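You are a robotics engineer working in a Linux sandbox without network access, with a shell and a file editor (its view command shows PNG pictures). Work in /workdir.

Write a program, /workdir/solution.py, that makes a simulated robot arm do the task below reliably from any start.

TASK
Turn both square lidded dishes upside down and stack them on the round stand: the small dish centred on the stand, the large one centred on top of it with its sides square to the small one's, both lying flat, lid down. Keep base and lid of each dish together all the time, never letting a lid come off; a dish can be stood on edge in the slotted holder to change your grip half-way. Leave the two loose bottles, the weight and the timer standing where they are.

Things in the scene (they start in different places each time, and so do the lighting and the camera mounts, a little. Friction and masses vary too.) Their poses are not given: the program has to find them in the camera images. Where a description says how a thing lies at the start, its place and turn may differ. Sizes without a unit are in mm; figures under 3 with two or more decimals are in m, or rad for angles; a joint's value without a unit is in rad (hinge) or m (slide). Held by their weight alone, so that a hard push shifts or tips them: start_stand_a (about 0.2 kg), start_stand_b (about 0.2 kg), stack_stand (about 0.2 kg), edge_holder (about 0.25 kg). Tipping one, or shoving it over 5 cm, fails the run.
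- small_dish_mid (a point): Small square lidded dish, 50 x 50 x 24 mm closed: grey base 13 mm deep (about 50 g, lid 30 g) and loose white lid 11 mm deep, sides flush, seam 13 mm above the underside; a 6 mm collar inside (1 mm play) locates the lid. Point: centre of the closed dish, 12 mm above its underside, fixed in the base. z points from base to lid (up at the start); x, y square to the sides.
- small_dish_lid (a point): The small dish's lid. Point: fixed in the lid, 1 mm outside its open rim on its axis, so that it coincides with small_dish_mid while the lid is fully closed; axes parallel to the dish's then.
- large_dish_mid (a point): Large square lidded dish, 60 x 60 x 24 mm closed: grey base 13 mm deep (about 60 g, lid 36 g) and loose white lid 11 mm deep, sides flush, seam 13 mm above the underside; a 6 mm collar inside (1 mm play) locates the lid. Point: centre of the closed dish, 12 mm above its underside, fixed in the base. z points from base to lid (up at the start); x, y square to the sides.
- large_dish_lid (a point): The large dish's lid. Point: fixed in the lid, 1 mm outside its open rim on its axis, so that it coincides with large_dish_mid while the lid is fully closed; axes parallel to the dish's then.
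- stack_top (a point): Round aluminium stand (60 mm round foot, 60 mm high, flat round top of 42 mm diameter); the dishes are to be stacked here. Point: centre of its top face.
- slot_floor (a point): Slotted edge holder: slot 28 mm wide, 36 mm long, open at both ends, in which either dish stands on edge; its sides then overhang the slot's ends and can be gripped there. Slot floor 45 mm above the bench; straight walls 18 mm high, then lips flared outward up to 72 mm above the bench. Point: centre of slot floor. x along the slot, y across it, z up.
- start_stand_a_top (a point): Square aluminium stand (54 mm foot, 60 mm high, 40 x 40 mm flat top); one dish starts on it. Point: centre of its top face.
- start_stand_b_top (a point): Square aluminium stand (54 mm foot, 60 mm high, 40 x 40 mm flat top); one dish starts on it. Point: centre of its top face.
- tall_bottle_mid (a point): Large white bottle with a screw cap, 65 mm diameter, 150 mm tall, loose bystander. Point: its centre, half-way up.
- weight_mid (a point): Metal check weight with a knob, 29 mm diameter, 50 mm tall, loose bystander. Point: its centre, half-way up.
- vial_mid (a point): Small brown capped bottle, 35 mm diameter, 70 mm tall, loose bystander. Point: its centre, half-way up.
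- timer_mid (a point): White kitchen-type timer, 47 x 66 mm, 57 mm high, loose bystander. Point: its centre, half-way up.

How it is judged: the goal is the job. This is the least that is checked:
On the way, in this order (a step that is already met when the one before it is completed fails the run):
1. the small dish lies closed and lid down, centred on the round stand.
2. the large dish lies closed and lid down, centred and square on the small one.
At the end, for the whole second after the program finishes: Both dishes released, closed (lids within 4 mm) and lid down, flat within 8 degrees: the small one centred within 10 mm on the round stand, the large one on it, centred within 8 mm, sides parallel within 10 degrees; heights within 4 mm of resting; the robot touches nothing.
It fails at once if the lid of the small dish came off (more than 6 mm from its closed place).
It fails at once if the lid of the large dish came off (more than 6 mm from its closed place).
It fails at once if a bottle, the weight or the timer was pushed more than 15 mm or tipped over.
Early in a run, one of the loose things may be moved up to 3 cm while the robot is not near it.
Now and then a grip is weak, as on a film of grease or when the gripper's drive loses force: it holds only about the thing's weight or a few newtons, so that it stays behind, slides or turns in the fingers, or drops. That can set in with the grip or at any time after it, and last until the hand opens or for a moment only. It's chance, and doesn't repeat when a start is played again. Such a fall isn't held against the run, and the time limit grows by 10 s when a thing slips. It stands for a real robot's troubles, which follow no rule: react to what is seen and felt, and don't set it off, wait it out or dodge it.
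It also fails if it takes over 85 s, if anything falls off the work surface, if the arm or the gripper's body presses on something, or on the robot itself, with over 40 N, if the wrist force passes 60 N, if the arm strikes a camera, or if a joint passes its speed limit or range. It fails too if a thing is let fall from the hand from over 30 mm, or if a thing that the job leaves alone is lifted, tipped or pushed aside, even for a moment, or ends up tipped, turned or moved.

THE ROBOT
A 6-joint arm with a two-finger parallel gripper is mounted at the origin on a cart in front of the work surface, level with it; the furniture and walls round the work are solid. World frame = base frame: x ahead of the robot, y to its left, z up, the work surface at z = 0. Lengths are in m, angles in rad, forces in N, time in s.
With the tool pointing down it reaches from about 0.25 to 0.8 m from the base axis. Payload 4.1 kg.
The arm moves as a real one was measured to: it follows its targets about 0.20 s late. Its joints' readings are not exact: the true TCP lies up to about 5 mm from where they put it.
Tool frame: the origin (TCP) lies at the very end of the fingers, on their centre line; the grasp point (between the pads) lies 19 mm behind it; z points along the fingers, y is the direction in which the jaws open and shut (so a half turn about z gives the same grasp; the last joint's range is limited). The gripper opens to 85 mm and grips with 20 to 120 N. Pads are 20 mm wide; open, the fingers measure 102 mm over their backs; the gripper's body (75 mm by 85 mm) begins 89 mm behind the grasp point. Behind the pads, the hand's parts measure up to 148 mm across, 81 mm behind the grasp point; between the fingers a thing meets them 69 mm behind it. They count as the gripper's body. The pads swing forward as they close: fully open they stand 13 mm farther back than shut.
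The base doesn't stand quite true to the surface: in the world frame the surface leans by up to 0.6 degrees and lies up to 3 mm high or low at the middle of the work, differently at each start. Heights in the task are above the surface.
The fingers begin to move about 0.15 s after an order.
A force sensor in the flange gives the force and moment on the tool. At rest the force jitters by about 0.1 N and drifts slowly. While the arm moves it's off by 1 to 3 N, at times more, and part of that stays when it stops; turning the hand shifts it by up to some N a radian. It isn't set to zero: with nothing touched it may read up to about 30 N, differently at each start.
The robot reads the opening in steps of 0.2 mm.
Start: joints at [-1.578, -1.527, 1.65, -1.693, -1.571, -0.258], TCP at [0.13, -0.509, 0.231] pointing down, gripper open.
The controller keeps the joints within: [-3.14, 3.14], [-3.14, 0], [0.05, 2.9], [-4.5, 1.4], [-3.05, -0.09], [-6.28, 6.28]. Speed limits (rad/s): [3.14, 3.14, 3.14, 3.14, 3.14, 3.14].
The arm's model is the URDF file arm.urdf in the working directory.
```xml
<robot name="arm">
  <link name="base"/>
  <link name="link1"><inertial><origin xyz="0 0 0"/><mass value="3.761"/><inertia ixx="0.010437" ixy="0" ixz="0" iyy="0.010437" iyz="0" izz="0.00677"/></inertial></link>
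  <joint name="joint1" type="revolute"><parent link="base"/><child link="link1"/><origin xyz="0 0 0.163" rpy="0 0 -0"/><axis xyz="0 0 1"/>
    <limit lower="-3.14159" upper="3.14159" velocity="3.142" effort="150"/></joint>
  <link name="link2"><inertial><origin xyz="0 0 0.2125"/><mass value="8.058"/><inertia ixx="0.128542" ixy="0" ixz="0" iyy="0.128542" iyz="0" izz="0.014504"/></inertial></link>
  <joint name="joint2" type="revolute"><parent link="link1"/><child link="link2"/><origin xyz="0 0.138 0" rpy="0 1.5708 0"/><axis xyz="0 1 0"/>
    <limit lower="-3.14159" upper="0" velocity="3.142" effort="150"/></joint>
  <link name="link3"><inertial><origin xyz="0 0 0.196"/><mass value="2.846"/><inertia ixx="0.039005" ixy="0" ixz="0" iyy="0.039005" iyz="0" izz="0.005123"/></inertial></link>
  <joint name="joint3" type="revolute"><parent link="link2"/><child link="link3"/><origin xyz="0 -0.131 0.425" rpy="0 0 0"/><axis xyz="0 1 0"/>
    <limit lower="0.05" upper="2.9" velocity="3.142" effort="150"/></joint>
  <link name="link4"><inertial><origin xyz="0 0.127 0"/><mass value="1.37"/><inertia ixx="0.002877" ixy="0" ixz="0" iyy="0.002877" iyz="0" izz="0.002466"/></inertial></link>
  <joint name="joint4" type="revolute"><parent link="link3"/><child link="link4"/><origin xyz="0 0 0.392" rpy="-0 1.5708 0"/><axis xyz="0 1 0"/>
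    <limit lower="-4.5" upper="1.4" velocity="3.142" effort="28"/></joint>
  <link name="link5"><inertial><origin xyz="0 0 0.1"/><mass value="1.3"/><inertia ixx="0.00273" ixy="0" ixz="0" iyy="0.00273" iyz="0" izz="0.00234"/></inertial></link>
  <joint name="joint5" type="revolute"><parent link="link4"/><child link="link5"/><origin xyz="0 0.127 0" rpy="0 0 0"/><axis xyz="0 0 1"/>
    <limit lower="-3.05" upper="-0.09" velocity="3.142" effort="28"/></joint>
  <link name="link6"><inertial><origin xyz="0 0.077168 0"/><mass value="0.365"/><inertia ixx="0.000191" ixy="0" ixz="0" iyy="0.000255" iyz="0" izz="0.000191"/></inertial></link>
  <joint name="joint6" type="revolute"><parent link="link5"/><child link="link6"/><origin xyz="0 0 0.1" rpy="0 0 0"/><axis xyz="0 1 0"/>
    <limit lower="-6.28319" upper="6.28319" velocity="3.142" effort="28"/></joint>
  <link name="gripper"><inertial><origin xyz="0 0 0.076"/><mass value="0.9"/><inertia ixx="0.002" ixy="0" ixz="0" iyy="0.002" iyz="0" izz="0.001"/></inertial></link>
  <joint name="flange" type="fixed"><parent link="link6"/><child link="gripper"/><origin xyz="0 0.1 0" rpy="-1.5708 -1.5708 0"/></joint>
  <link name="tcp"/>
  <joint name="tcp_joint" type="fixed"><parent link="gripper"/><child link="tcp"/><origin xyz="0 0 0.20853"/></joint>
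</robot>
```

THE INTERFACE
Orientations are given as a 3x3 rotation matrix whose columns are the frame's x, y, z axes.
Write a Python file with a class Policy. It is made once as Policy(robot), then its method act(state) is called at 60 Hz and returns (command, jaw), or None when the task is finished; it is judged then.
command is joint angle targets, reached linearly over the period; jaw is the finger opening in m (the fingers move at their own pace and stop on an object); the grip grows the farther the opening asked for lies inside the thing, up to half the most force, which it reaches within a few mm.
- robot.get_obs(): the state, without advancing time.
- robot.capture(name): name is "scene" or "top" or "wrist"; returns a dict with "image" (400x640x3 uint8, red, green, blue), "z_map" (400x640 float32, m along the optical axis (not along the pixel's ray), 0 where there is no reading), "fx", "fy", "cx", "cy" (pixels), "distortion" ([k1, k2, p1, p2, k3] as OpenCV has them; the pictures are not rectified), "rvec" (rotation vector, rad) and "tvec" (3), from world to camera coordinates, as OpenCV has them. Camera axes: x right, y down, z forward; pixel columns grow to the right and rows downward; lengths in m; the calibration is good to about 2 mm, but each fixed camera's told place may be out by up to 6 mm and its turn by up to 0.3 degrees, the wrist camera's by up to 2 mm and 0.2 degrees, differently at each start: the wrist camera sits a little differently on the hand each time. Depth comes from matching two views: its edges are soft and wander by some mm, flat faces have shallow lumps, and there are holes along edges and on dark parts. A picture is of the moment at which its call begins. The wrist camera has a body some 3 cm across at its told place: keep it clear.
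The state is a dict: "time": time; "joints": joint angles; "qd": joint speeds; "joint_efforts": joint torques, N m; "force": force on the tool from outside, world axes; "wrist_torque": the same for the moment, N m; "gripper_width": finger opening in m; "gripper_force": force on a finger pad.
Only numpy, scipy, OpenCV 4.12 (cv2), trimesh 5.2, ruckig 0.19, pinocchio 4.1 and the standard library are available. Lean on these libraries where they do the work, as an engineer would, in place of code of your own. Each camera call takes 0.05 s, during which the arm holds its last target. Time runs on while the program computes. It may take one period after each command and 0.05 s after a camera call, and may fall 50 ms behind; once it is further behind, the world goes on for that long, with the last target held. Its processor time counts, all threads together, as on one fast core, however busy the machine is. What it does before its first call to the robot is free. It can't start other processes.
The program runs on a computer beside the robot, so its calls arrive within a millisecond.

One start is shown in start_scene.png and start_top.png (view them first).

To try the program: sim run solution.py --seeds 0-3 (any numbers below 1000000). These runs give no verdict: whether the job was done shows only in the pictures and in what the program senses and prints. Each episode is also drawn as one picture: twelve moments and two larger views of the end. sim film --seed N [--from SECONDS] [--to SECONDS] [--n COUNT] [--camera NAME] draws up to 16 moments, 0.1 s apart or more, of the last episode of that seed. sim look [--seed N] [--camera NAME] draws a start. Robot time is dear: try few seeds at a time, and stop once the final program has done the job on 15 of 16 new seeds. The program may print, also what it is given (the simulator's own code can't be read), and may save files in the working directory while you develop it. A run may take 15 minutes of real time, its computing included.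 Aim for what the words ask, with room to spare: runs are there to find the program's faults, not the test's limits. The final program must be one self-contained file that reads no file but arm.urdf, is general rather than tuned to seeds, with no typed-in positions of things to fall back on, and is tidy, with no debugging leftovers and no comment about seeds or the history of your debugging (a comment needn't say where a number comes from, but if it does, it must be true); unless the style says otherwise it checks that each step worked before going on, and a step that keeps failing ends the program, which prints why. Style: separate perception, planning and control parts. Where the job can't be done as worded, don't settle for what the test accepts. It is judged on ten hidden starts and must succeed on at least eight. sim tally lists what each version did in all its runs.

View /workdir/start_scene.png

View /workdir/start_top.png

```bash
cd /workdir; ls -la; sim --help; sim run --help; sim film --help; sim look --help; nproc; python3 -V; cat arm.urdf | head -50
```

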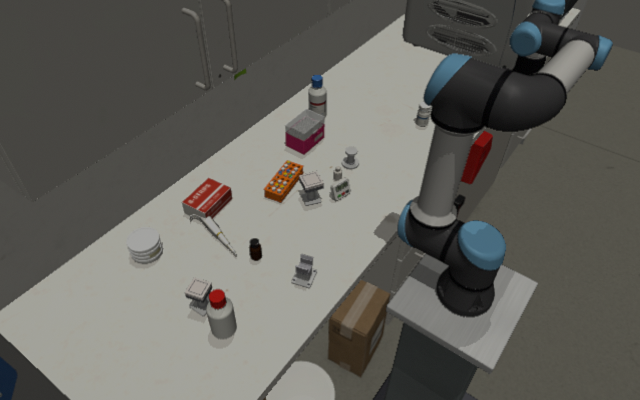

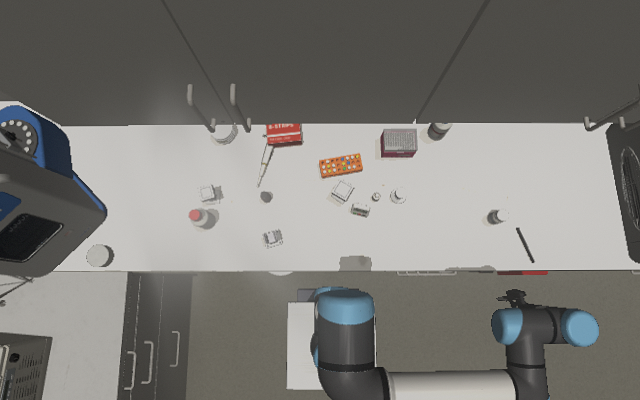

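```text
total 596
drwxr-xr-x  3 agent agent   4096 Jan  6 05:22 .
drwxr-xr-x 23 root  root    4096 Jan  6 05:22 ..
-rw-r--r--  1 agent agent   2854 Jan  1  1970 arm.urdf
drwxr-xr-x  2 agent agent   4096 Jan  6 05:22 pics
-rw-r--r--  1 agent agent 279253 Jan  1  1970 start_scene.png
-rw-r--r--  1 agent agent 310664 Jan  1  1970 start_top.png
usage: sim [-h] {run,look,film,tally} ...

positional arguments:
  {run,look,film,tally}

options:
  -h, --help            show this help message and exit
usage: sim run [-h] [--seeds SEEDS] [--film] program

positional arguments:
  program

options:
  -h, --help     show this help message and exit
  --seeds SEEDS
  --film
usage: sim film [-h] [--seed SEED] [--from START] [--to STOP] [--n N]
                [--camera CAMERA]

options:
  -h, --help       show this help message and exit
  --seed SEED
  --from START
  --to STOP
  --n N
  --camera CAMERA
usage: sim look [-h] [--seed SEED] [--camera CAMERA]

options:
  -h, --help       show this help message and exit
  --seed SEED
  --camera CAMERA
4
Python 3.13.15
<robot name="arm">
  <link name="base"/>
  <link name="link1"><inertial><origin xyz="0 0 0"/><mass value="3.761"/><inertia ixx="0.010437" ixy="0" ixz="0" iyy="0.010437" iyz="0" izz="0.00677"/></inertial></link>
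  <joint name="joint1" type="revolute"><parent link="base"/><child link="link1"/><origin xyz="0 0 0.163" rpy="0 0 -0"/><axis xyz="0 0 1"/>
    <limit lower="-3.14159" upper="3.14159" velocity="3.142" effort="150"/></joint>
  <link name="link2"><inertial><origin xyz="0 0 0.2125"/><mass value="8.058"/><inertia ixx="0.128542" ixy="0" ixz="0" iyy="0.128542" iyz="0" izz="0.014504"/></inertial></link>
  <joint name="joint2" type="revolute"><parent link="link1"/><child link="link2"/><origin xyz="0 0.138 0" rpy="0 1.5708 0"/><axis xyz="0 1 0"/>
    <limit lower="-3.14159" upper="0" velocity="3.142" effort="150"/></joint>
  <link name="link3"><inertial><origin xyz="0 0 0.196"/><mass value="2.846"/><inertia ixx="0.039005" ixy="0" ixz="0" iyy="0.039005" iyz="0" izz="0.005123"/></inertial></link>
  <joint name="joint3" type="revolute"><parent link="link2"/><child link="link3"/><origin xyz="0 -0.131 0.425" rpy="0 0 0"/><axis xyz="0 1 0"/>
    <limit lower="0.05" upper="2.9" velocity="3.142" effort="150"/></joint>
  <link name="link4"><inertial><origin xyz="0 0.127 0"/><mass value="1.37"/><inertia ixx="0.002877" ixy="0" ixz="0" iyy="0.002877" iyz="0" izz="0.002466"/></inertial></link>
  <joint name="joint4" type="revolute"><parent link="link3"/><child link="link4"/><origin xyz="0 0 0.392" rpy="-0 1.5708 0"/><axis xyz="0 1 0"/>
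    <limit lower="-4.5" upper="1.4" velocity="3.142" effort="28"/></joint>
  <link name="link5"><inertial><origin xyz="0 0 0.1"/><mass value="1.3"/><inertia ixx="0.00273" ixy="0" ixz="0" iyy="0.00273" iyz="0" izz="0.00234"/></inertial></link>
  <joint name="joint5" type="revolute"><parent link="link4"/><child link="link5"/><origin xyz="0 0.127 0" rpy="0 0 0"/><axis xyz="0 0 1"/>
    <limit lower="-3.05" upper="-0.09" velocity="3.142" effort="28"/></joint>
  <link name="link6"><inertial><origin xyz="0 0.077168 0"/><mass value="0.365"/><inertia ixx="0.000191" ixy="0" ixz="0" iyy="0.000255" iyz="0" izz="0.000191"/></inertial></link>
  <joint name="joint6" type="revolute"><parent link="link5"/><child link="link6"/><origin xyz="0 0 0.1" rpy="0 0 0"/><axis xyz="0 1 0"/>
    <limit lower="-6.28319" upper="6.28319" velocity="3.142" effort="28"/></joint>
  <link name="gripper"><inertial><origin xyz="0 0 0.076"/><mass value="0.9"/><inertia ixx="0.002" ixy="0" ixz="0" iyy="0.002" iyz="0" izz="0.001"/></inertial></link>
  <joint name="flange" type="fixed"><parent link="link6"/><child link="gripper"/><origin xyz="0 0.1 0" rpy="-1.5708 -1.5708 0"/></joint>
  <link name="tcp"/>
  <joint name="tcp_joint" type="fixed"><parent link="gripper"/><child link="tcp"/><origin xyz="0 0 0.20853"/></joint>
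</robot>
```

```bash
cd /workdir; for s in 0 1 2 3 4 5; do sim look --seed $s --camera scene;  done; sim look --seed 0 --camera wrist; sim look --seed 0; ls pics; sim tally
```

```text
picture: /workdir/pics/look_1.png
picture: /workdir/pics/look_2.png
picture: /workdir/pics/look_3.png
picture: /workdir/pics/look_4.png
picture: /workdir/pics/look_5.png
picture: /workdir/pics/look_6.png
picture: /workdir/pics/look_7.png
picture: /workdir/pics/look_8.png
look_1.png
look_2.png
look_3.png
look_4.png
look_5.png
look_6.png
look_7.png
look_8.png
no runs yet
```

```bash
cd /workdir; python3 -c "
import cv2,numpy as np
im=[cv2.imread(f'pics/look_{i}.png') for i in range(1,9)]
print([i.shape for i in im])
im=[cv2.resize(i,(640,400)) for i in im]
cv2.imwrite('m.png',np.vstack([np.hstack(im[i:i+2]) for i in (0,2,4,6)]))"
```

View /workdir/m.png

```text
[(400, 640, 3), (400, 640, 3), (400, 640, 3), (400, 640, 3), (400, 640, 3), (400, 640, 3), (400, 640, 3), (400, 640, 3)]
```

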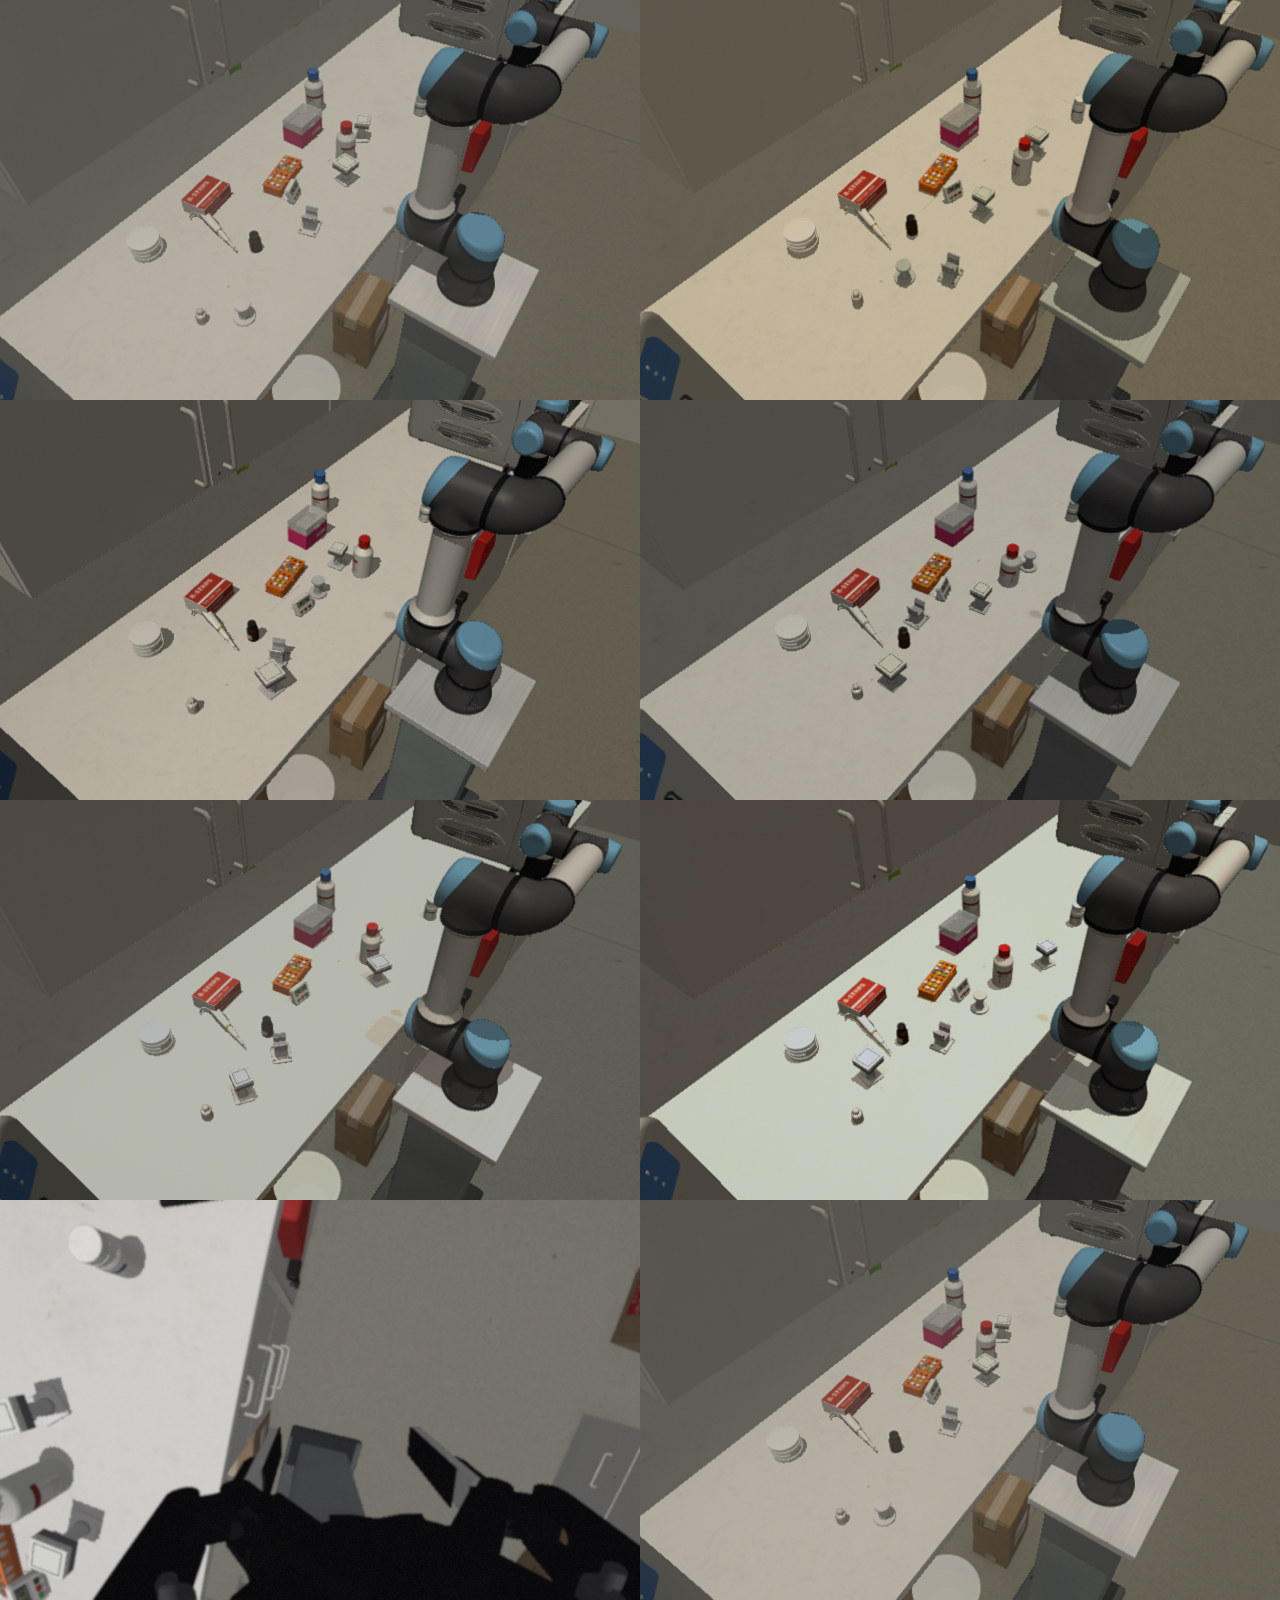

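```bash
cd /workdir; mkdir -p dev data; cat > dev/probe0.py <<'E'
import numpy as np, pickle, time, os
class Policy:
    def __init__(s, robot): s.r=robot
    def act(s, st):
        d={n:s.r.capture(n) for n in ("scene","top","wrist")}
        d['st']=st
        n=len([f for f in os.listdir('/workdir/data') if f.startswith('p0_')])
        pickle.dump(d,open(f'/workdir/data/p0_{n}.pkl','wb'))
        print(st)
        for n in ("scene","top","wrist"): print(n,{k:v for k,v in d[n].items() if k not in('image','z_map')})
        return None
E
sim run dev/probe0.py --seeds 0-1; ls data
```

```text
seed 0: ran (1.45 s)
  peaks (forces smoothed over 0.04 s; joint_speed as a share of its limit): {'wrist_N': 0.04, 'joint_speed': 0.0}
  printed:
    {'time': 0.0, 'joints': array([-1.57812 , -1.527108,  1.649652, -1.693188, -1.5708  , -0.258168]), 'qd': array([ 1.43772226e-03, -9.50461548e-04, -2.97740867e-03, -8.51589229e-04,
           -2.90735730e-03,  1.78829388e-05]), 'joint_efforts': array([-4.42844567e-02, -2.45204736e+01, -2.30064025e+01, -2.58251495e+00,
           -1.37688500e-02,  1.72444070e-02]), 'force': array([  4.82686017,   9.19634465, -15.39871734]), 'wrist_torque': array([ 0.32212146, -0.01924617,  0.09073928]), 'gripper_force': 0.0, 'gripper_width': 0.085505}
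    scene {'fx': 512.2126779232128, 'fy': 512.2126779232128, 'cx': 313.77630828892904, 'cy': 195.63497677721634, 'distortion': array([0.02836418, 0.        , 0.        , 0.        , 0.        ]), 'rvec': array([ 0.81207168, -2.58667475,  1.02175925]), 'tvec': array([0.40477556, 0.23335863, 1.40724799])}
    top {'fx': 372.3193993448677, 'fy': 372.3193993448677, 'cx': 317.6183685449911, 'cy': 203.1393290701203, 'distortion': array([-0.02065093,  0.        ,  0.        ,  0.        ,  0.        ]), 'rvec': array([ 2.12897708, -2.12407564,  0.18642176]), 'tvec': array([0.05715139, 0.51702306, 1.31191415])}
    wrist {'fx': 275.70144602346306, 'fy': 275.70144602346306, 'cx': 315.36220321355785, 'cy': 201.41859833674275, 'distortion': array([-0.0493684,  0.       ,  0.       ,  0.       ,  0.       ]), 'rvec': array([-0.38668039,  3.07202304,  0.3430076 ]), 'tvec': array([0.01929917, 0.4826856 , 0.54036827])}
seed 1: ran (1.45 s)
  peaks (forces smoothed over 0.04 s; joint_speed as a share of its limit): {'wrist_N': 0.02, 'joint_speed': 0.0}
  printed:
    {'time': 0.0, 'joints': array([-1.578096, -1.527084,  1.649604, -1.693224, -1.570788, -0.258084]), 'qd': array([-0.00088051,  0.00061463, -0.00267582, -0.00024082,  0.00321663,
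            0.0026977 ]), 'joint_efforts': array([  0.26658435, -24.83016775, -22.95820668,  -2.56549445,
             0.04777789,   0.04046703]), 'force': array([ 1.34714271, -8.82481047, -3.97232342]), 'wrist_torque': array([ 0.03413531, -0.00156498,  0.03319037]), 'gripper_force': 0.0, 'gripper_width': 0.085505}
    scene {'fx': 512.2126779232128, 'fy': 512.2126779232128, 'cx': 313.77630828892904, 'cy': 195.63497677721634, 'distortion': array([0.02836418, 0.        , 0.        , 0.        , 0.        ]), 'rvec': array([ 0.88383136, -2.56615371,  1.02707809]), 'tvec': array([0.44863646, 0.25171294, 1.40422626])}
    top {'fx': 372.3193993448677, 'fy': 372.3193993448677, 'cx': 317.6183685449911, 'cy': 203.1393290701203, 'distortion': array([-0.02065093,  0.        ,  0.        ,  0.        ,  0.        ]), 'rvec': array([ 2.1282346 , -2.16848475,  0.16312989]), 'tvec': array([0.05043399, 0.48295782, 1.32149168])}
    wrist {'fx': 275.70144602346306, 'fy': 275.70144602346306, 'cx': 315.36220321355785, 'cy': 201.41859833674275, 'distortion': array([-0.0493684,  0.       ,  0.       ,  0.       ,  0.       ]), 'rvec': array([-0.38668056,  3.07202299,  0.34300781]), 'tvec': array([0.01929695, 0.48268564, 0.54036691])}
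2 run
p0_0.pkl
p0_1.pkl
```

```bash
cd /workdir; cat > dev/util.py <<'E'
import numpy as np, cv2, pickle, pinocchio as pin
M=pin.buildModelFromUrdf('/workdir/arm.urdf'); D=M.createData(); F=M.getFrameId('tcp')
def fk(q):
    pin.framesForwardKinematics(M,D,np.array(q)); return D.oMf[F].homogeneous.copy()
def cam(c):
    R=cv2.Rodrigues(c['rvec'])[0]; T=np.eye(4); T[:3,:3]=R.T; T[:3,3]=-R.T@c['tvec']; return T
def cloud(c):
    K=np.array([[c['fx'],0,c['cx']],[0,c['fy'],c['cy']],[0,0,1]])
    u,v=np.meshgrid(np.arange(640.),np.arange(400.))
    n=cv2.undistortPoints(np.stack([u,v],-1).reshape(-1,1,2),K,c['distortion']).reshape(400,640,2)
    z=c['z_map']; P=np.dstack([n*z[...,None],z]); T=cam(c)
    return P@T[:3,:3].T+T[:3,3], z>0
E
cat > dev/a.py <<'E'
import sys; sys.path.insert(0,'dev')
from util import *
np.set_printoptions(precision=4,suppress=True)
try:
    import matplotlib; print('mpl')
except Exception as e: print(e)
d=pickle.load(open('data/p0_0.pkl','rb'))
T=fk(d['st']['joints']); print(T); print(np.linalg.inv(T)@cam(d['wrist']))
out=[]
for n in ('scene','top','wrist'):
    print(n,cam(d[n])[:3,3])
    P,ok=cloud(d[n]); h=np.clip((P[...,2]+.02)/.18,0,1)
    im=cv2.applyColorMap((h*255).astype('u1'),cv2.COLORMAP_TURBO); im[~ok]=0
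    out.append(np.hstack([d[n]['image'][...,::-1],im]))
cv2.imwrite('m.png',np.vstack(out))
P,ok=cloud(d['top'])
for v in range(0,280,10): print(v,P[v,320],P[v,200])
P,ok=cloud(d['scene'])
for v in range(0,200,10): print(v,P[v,150],P[v,250])
E
python3 dev/a.py
```

View /workdir/m.png

```text
No module named 'matplotlib'
[[ 0.2482 -0.9687 -0.      0.1303]
 [-0.9687 -0.2482  0.0002 -0.5085]
 [-0.0002 -0.     -1.      0.2311]
 [ 0.      0.      0.      1.    ]]
[[-0.0006 -0.9754 -0.2202  0.0649]
 [ 1.     -0.0003 -0.0014 -0.0185]
 [ 0.0013 -0.2202  0.9754 -0.1896]
 [ 0.      0.      0.      1.    ]]
scene [-0.1527  0.8716  1.1898]
top [0.276  0.0534 1.383 ]
wrist [ 0.1643 -0.5669  0.4207]
0 [0.6143 0.0526 0.965 ] [0.6159 0.2064 0.9638]
10 [0.613  0.0525 0.948 ] [0.6146 0.2117 0.9467]
20 [0.6129 0.0525 0.9281] [0.613  0.2172 0.9286]
30 [0.616  0.0524 0.902 ] [0.6145 0.2248 0.9048]
40 [0.6156 0.0523 0.8788] [0.276  0.0534 1.383 ]
50 [0.6143 0.0523 0.8549] [0.6151 0.2406 0.8544]
60 [0.615  0.0522 0.8255] [0.616  0.25   0.8246]
70 [0.6135 0.0521 0.7971] [0.6161 0.2598 0.7932]
80 [0.6142 0.052  0.7616] [0.6148 0.2698 0.7611]
90 [0.6128 0.0519 0.7263] [0.6076 0.277  0.7368]
100 [0.6139 0.0517 0.6816] [0.6073 0.2899 0.6956]
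110 [0.6127 0.0516 0.6364] [0.5748 0.2799 0.7209]
120 [0.6133 0.0514 0.5811] [0.6154 0.3278 0.5765]
130 [0.8124 0.05   0.0099] [0.8122 0.5179 0.0104]
140 [0.771  0.0499 0.0117] [0.7708 0.5149 0.0119]
150 [0.7331 0.0498 0.0042] [0.7305 0.5126 0.0114]
160 [0.691  0.0498 0.0107] [0.6914 0.5112 0.0082]
170 [0.6515 0.0497 0.0108] [0.6518 0.509  0.0076]
180 [0.6125 0.0497 0.0104] [0.6128 0.5071 0.0064]
190 [0.5744 0.0496 0.0074] [0.5734 0.504  0.0086]
200 [0.5358 0.0496 0.0081] [0.5335 0.4994 0.0157]
210 [0.4984 0.0495 0.0039] [0.4961 0.4983 0.0122]
220 [0.4592 0.0495 0.0146] [0.4583 0.4959 0.0129]
230 [0.4233 0.0494 0.0027] [0.4212 0.4944 0.0107]
240 [0.3854 0.0494 0.0114] [0.3846 0.4942 0.0047]
250 [0.349  0.0493 0.0086] [0.3473 0.4892 0.0139]
260 [0.3126 0.0492 0.0105] [0.3111 0.4874 0.0131]
270 [0.2767 0.0492 0.0036] [ 0.2751  0.4895 -0.0002]
0 [0.6031 0.3247 0.7703] [0.604  0.067  0.6667]
10 [0.6062 0.328  0.7523] [0.6071 0.0674 0.6429]
20 [0.6069 0.3332 0.7352] [0.6069 0.0716 0.621 ]
30 [0.6066 0.3392 0.7184] [0.6054 0.0771 0.5995]
40 [0.6097 0.343  0.6991] [0.6047 0.0819 0.5769]
50 [0.6084 0.35   0.6821] [0.6083 0.0824 0.5502]
60 [0.6054 0.3582 0.6661] [ 0.9525 -0.2685  0.2252]
70 [0.6063 0.3639 0.6471] [ 0.9517 -0.2612  0.1894]
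80 [0.6066 0.3701 0.6279] [ 0.9587 -0.2618  0.1453]
90 [0.6067 0.3765 0.6086] [ 0.9572 -0.2536  0.1079]
100 [0.6102 0.381  0.5861] [ 0.9549 -0.2443  0.0705]
110 [0.6105 0.3876 0.5656] [ 0.9482 -0.2305  0.0367]
120 [0.628  0.3837 0.5301] [ 0.9517 -0.2267 -0.0089]
130 [0.9516 0.1918 0.2262] [ 0.9066 -0.1747 -0.0012]
140 [0.9553 0.2001 0.1915] [ 0.8754 -0.1368 -0.0074]
150 [0.952  0.2129 0.1624] [ 0.8422 -0.0971 -0.0099]
160 [0.9557 0.2217 0.1261] [ 0.8058 -0.0546 -0.0068]
170 [0.9542 0.2339 0.0939] [ 0.7723 -0.0152 -0.0055]
180 [0.9539 0.2456 0.0598] [ 0.7432  0.0196 -0.0084]
190 [0.9595 0.2543 0.0186] [ 0.7124  0.0559 -0.0075]
```

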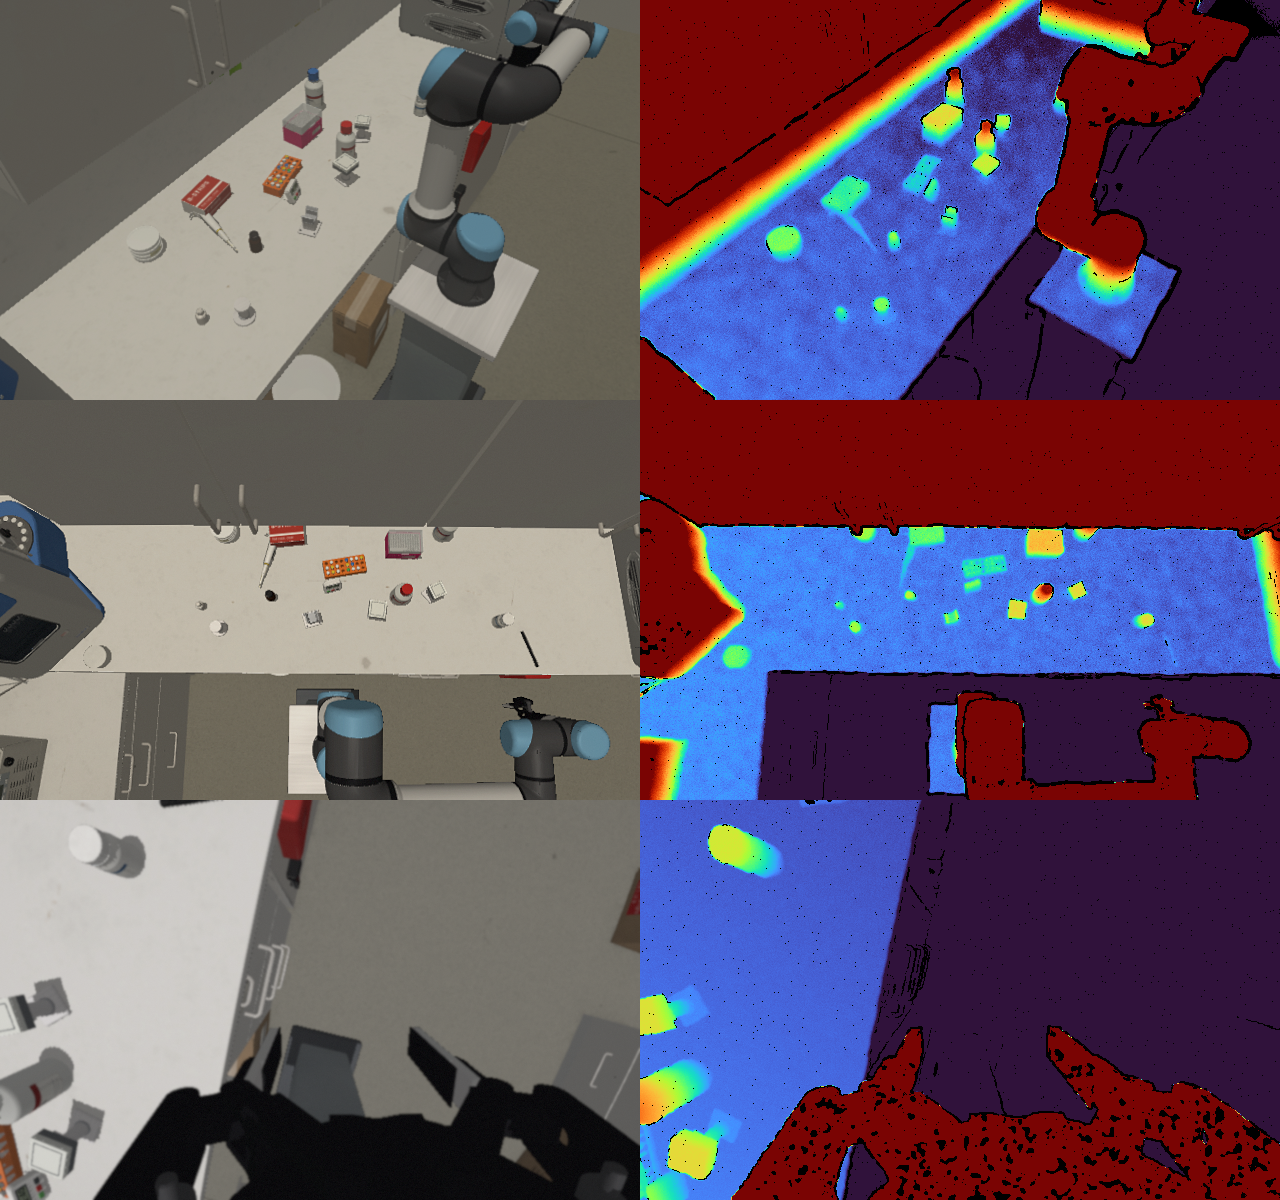

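```bash
cd /workdir; cat > dev/probe1.py <<'E'
import numpy as np, pickle, time, os, cv2
from scipy import ndimage as ni
def ik(p,R):
    z=R[:,2]; W=p-0.30853*z
    q1=np.arctan2(W[1],W[0])-np.arcsin(.134/np.hypot(W[0],W[1]))
    c,s=np.cos(q1),np.sin(q1); Rz=np.array([[c,s,0],[-s,c,0],[0,0,1]])
    Rf=cv2.Rodrigues(np.array([0,-np.pi/2,0]))[0]@cv2.Rodrigues(np.array([-np.pi/2,0,0]))[0]
    M=Rz@R@Rf.T; q5=-np.arccos(M[1,1]); ph=np.arctan2(-M[2,1],M[0,1]); q6=np.arctan2(-M[1,2],-M[1,0])
    w=Rz@W; x=w[0]-.1*np.sin(ph); h=-(w[2]-.1*np.cos(ph)-.163)
    q3=np.arccos((x*x+h*h-.425**2-.392**2)/(2*.425*.392)); q2=np.arctan2(h,x)-np.arctan2(.392*np.sin(q3),.425+.392*np.cos(q3))
    q4=(ph-np.pi-q2-q3+4.7)%(2*np.pi)-4.7
    return np.array([q1,q2,q3,q4,q5,q6])
def rot(yaw,tilt):
    return cv2.Rodrigues(np.array([0,0,yaw*1.]))[0]@np.diag([1,-1,-1.])@cv2.Rodrigues(np.array([0,tilt*1.,0]))[0]
def cloud(c):
    K=np.array([[c['fx'],0,c['cx']],[0,c['fy'],c['cy']],[0,0,1]])
    u,v=np.meshgrid(np.arange(640.),np.arange(400.))
    n=cv2.undistortPoints(np.stack([u,v],-1).reshape(-1,1,2),K,c['distortion']).reshape(400,640,2)
    z=c['z_map']; P=np.dstack([n*z[...,None],z]); R=cv2.Rodrigues(c['rvec'])[0]
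    return (P-c['tvec'])@R, z>0
class Policy:
    def __init__(s, robot): s.r=robot; s.g=s.run(); s.log=[]; s.caps=[]; s.jaw=.085
    def act(s, st):
        s.st=st
        o=next(s.g,None)
        if o is not None: s.log.append((st,o))
        return o
    def cap(s,n,tag=''):
        st=s.r.get_obs(); c=s.r.capture(n); c['st']=st; c['name']=n; c['tag']=tag; s.caps.append(c); return c
    def hold(s,T):
        for i in range(int(T*60)): yield s.q,s.jaw
    def go(s,p,yaw,tilt):
        q=ik(np.array(p),rot(yaw,tilt)); q[5]+=2*np.pi*np.round((s.q[5]-q[5])/2/np.pi)
        q0=s.q; n=int(60*(0.6+np.abs(q-q0).max()/1.0))
        for i in range(1,n+1):
            u=i/n; s.q=q0+(q-q0)*u**3*(10-15*u+6*u*u); yield s.q,s.jaw
        yield from s.hold(.6)
    def run(s):
        s.q=s.st['joints'].copy()
        s.cap('scene'); P,ok=cloud(s.cap('top')); s.cap('wrist')
        m=ok&(P[...,2]>.04)&(P[...,2]<.2)&(P[...,0]>.3)&(P[...,0]<.62)&(abs(P[...,1])<.6)
        L,n=ni.label(m); B=[P[L==i].mean(0) for i in range(1,n+1) if (L==i).sum()>60]
        B.sort(key=lambda b:b[1]); print(np.round(B,3))
        for y in (-.3,0,.3):
            yield from s.go([.42,y,.21],0,.3); s.cap('wrist','survey'); s.cap('top')
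        for b in B[::-1]:
            if b[0]>.56 or b[2]>.095: continue
            yield from s.go([min(b[0]-.04,.48),b[1]-.018,.175],0,0); s.cap('wrist','down')
            yield from s.go([b[0]-.11,b[1],.18],0,.785); s.cap('wrist','tilt')
        s.cap('top'); s.cap('scene')
        for w in (.06,.05,0,.085):
            s.jaw=w; yield from s.hold(1.2); s.cap('wrist','jaw')
        n=len([f for f in os.listdir('/workdir/data') if f.startswith('p1_')])
        pickle.dump((s.caps,s.log),open(f'/workdir/data/p1_{n}.pkl','wb'))
E
python3 -c "
import sys; sys.path.insert(0,'dev')
from util import *; from probe1 import ik,rot
for a in [([.42,-.3,.21],0,.3),([.3,.4,.18],0,.785)]:
  q=ik(np.array(a[0]),rot(*a[1:])); print(q, fk(q).round(3), rot(*a[1:]).round(3))
"; sim run dev/probe1.py --seeds 0; sim run dev/probe1.py --seeds 2
```

```text
[-1.04538485 -1.69975587  1.94467899 -1.96964561 -1.31226626 -1.02533708] [[ 0.955  0.     0.296  0.42 ]
 [ 0.    -1.     0.    -0.3  ]
 [ 0.296 -0.    -0.955  0.21 ]
 [ 0.     0.     0.     1.   ]] [[ 0.955  0.     0.296]
 [ 0.    -1.     0.   ]
 [ 0.296  0.    -0.955]]
[ 1.0343977  -1.61130927  2.25378523 -2.68539319 -2.2237749   0.87185592] [[ 0.707  0.     0.707  0.3  ]
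 [ 0.    -1.    -0.     0.4  ]
 [ 0.707  0.    -0.707  0.18 ]
 [ 0.     0.     0.     1.   ]] [[ 0.707  0.     0.707]
 [ 0.    -1.     0.   ]
 [ 0.707  0.    -0.707]]
seed 0: ran (38.54 s, 0.07 s of it while the program computed)
  peaks (forces smoothed over 0.04 s; joint_speed as a share of its limit): {'wrist_N': 1.37, 'joint_speed': 0.39}
  printed:
    [[ 0.452 -0.593  0.069]
     [ 0.558 -0.368  0.081]
     [ 0.54  -0.234  0.11 ]
     [ 0.49  -0.151  0.083]
     [ 0.585  0.005  0.054]
     [ 0.465  0.081  0.056]
     [ 0.544  0.233  0.063]
     [ 0.428  0.426  0.063]]
seed 0 drawn, picture: /workdir/pics/film_3_0.png
1 run
seed 2: ran (34.32 s, 0.07 s of it while the program computed)
  peaks (forces smoothed over 0.04 s; joint_speed as a share of its limit): {'wrist_N': 1.38, 'joint_speed': 0.43}
  printed:
    [[ 0.458 -0.595  0.063]
     [ 0.477 -0.217  0.113]
     [ 0.569 -0.204  0.079]
     [ 0.543 -0.053  0.058]
     [ 0.536  0.036  0.053]
     [ 0.468  0.229  0.055]
     [ 0.42   0.316  0.084]]
seed 2 drawn, picture: /workdir/pics/film_4_2.png
1 run
```

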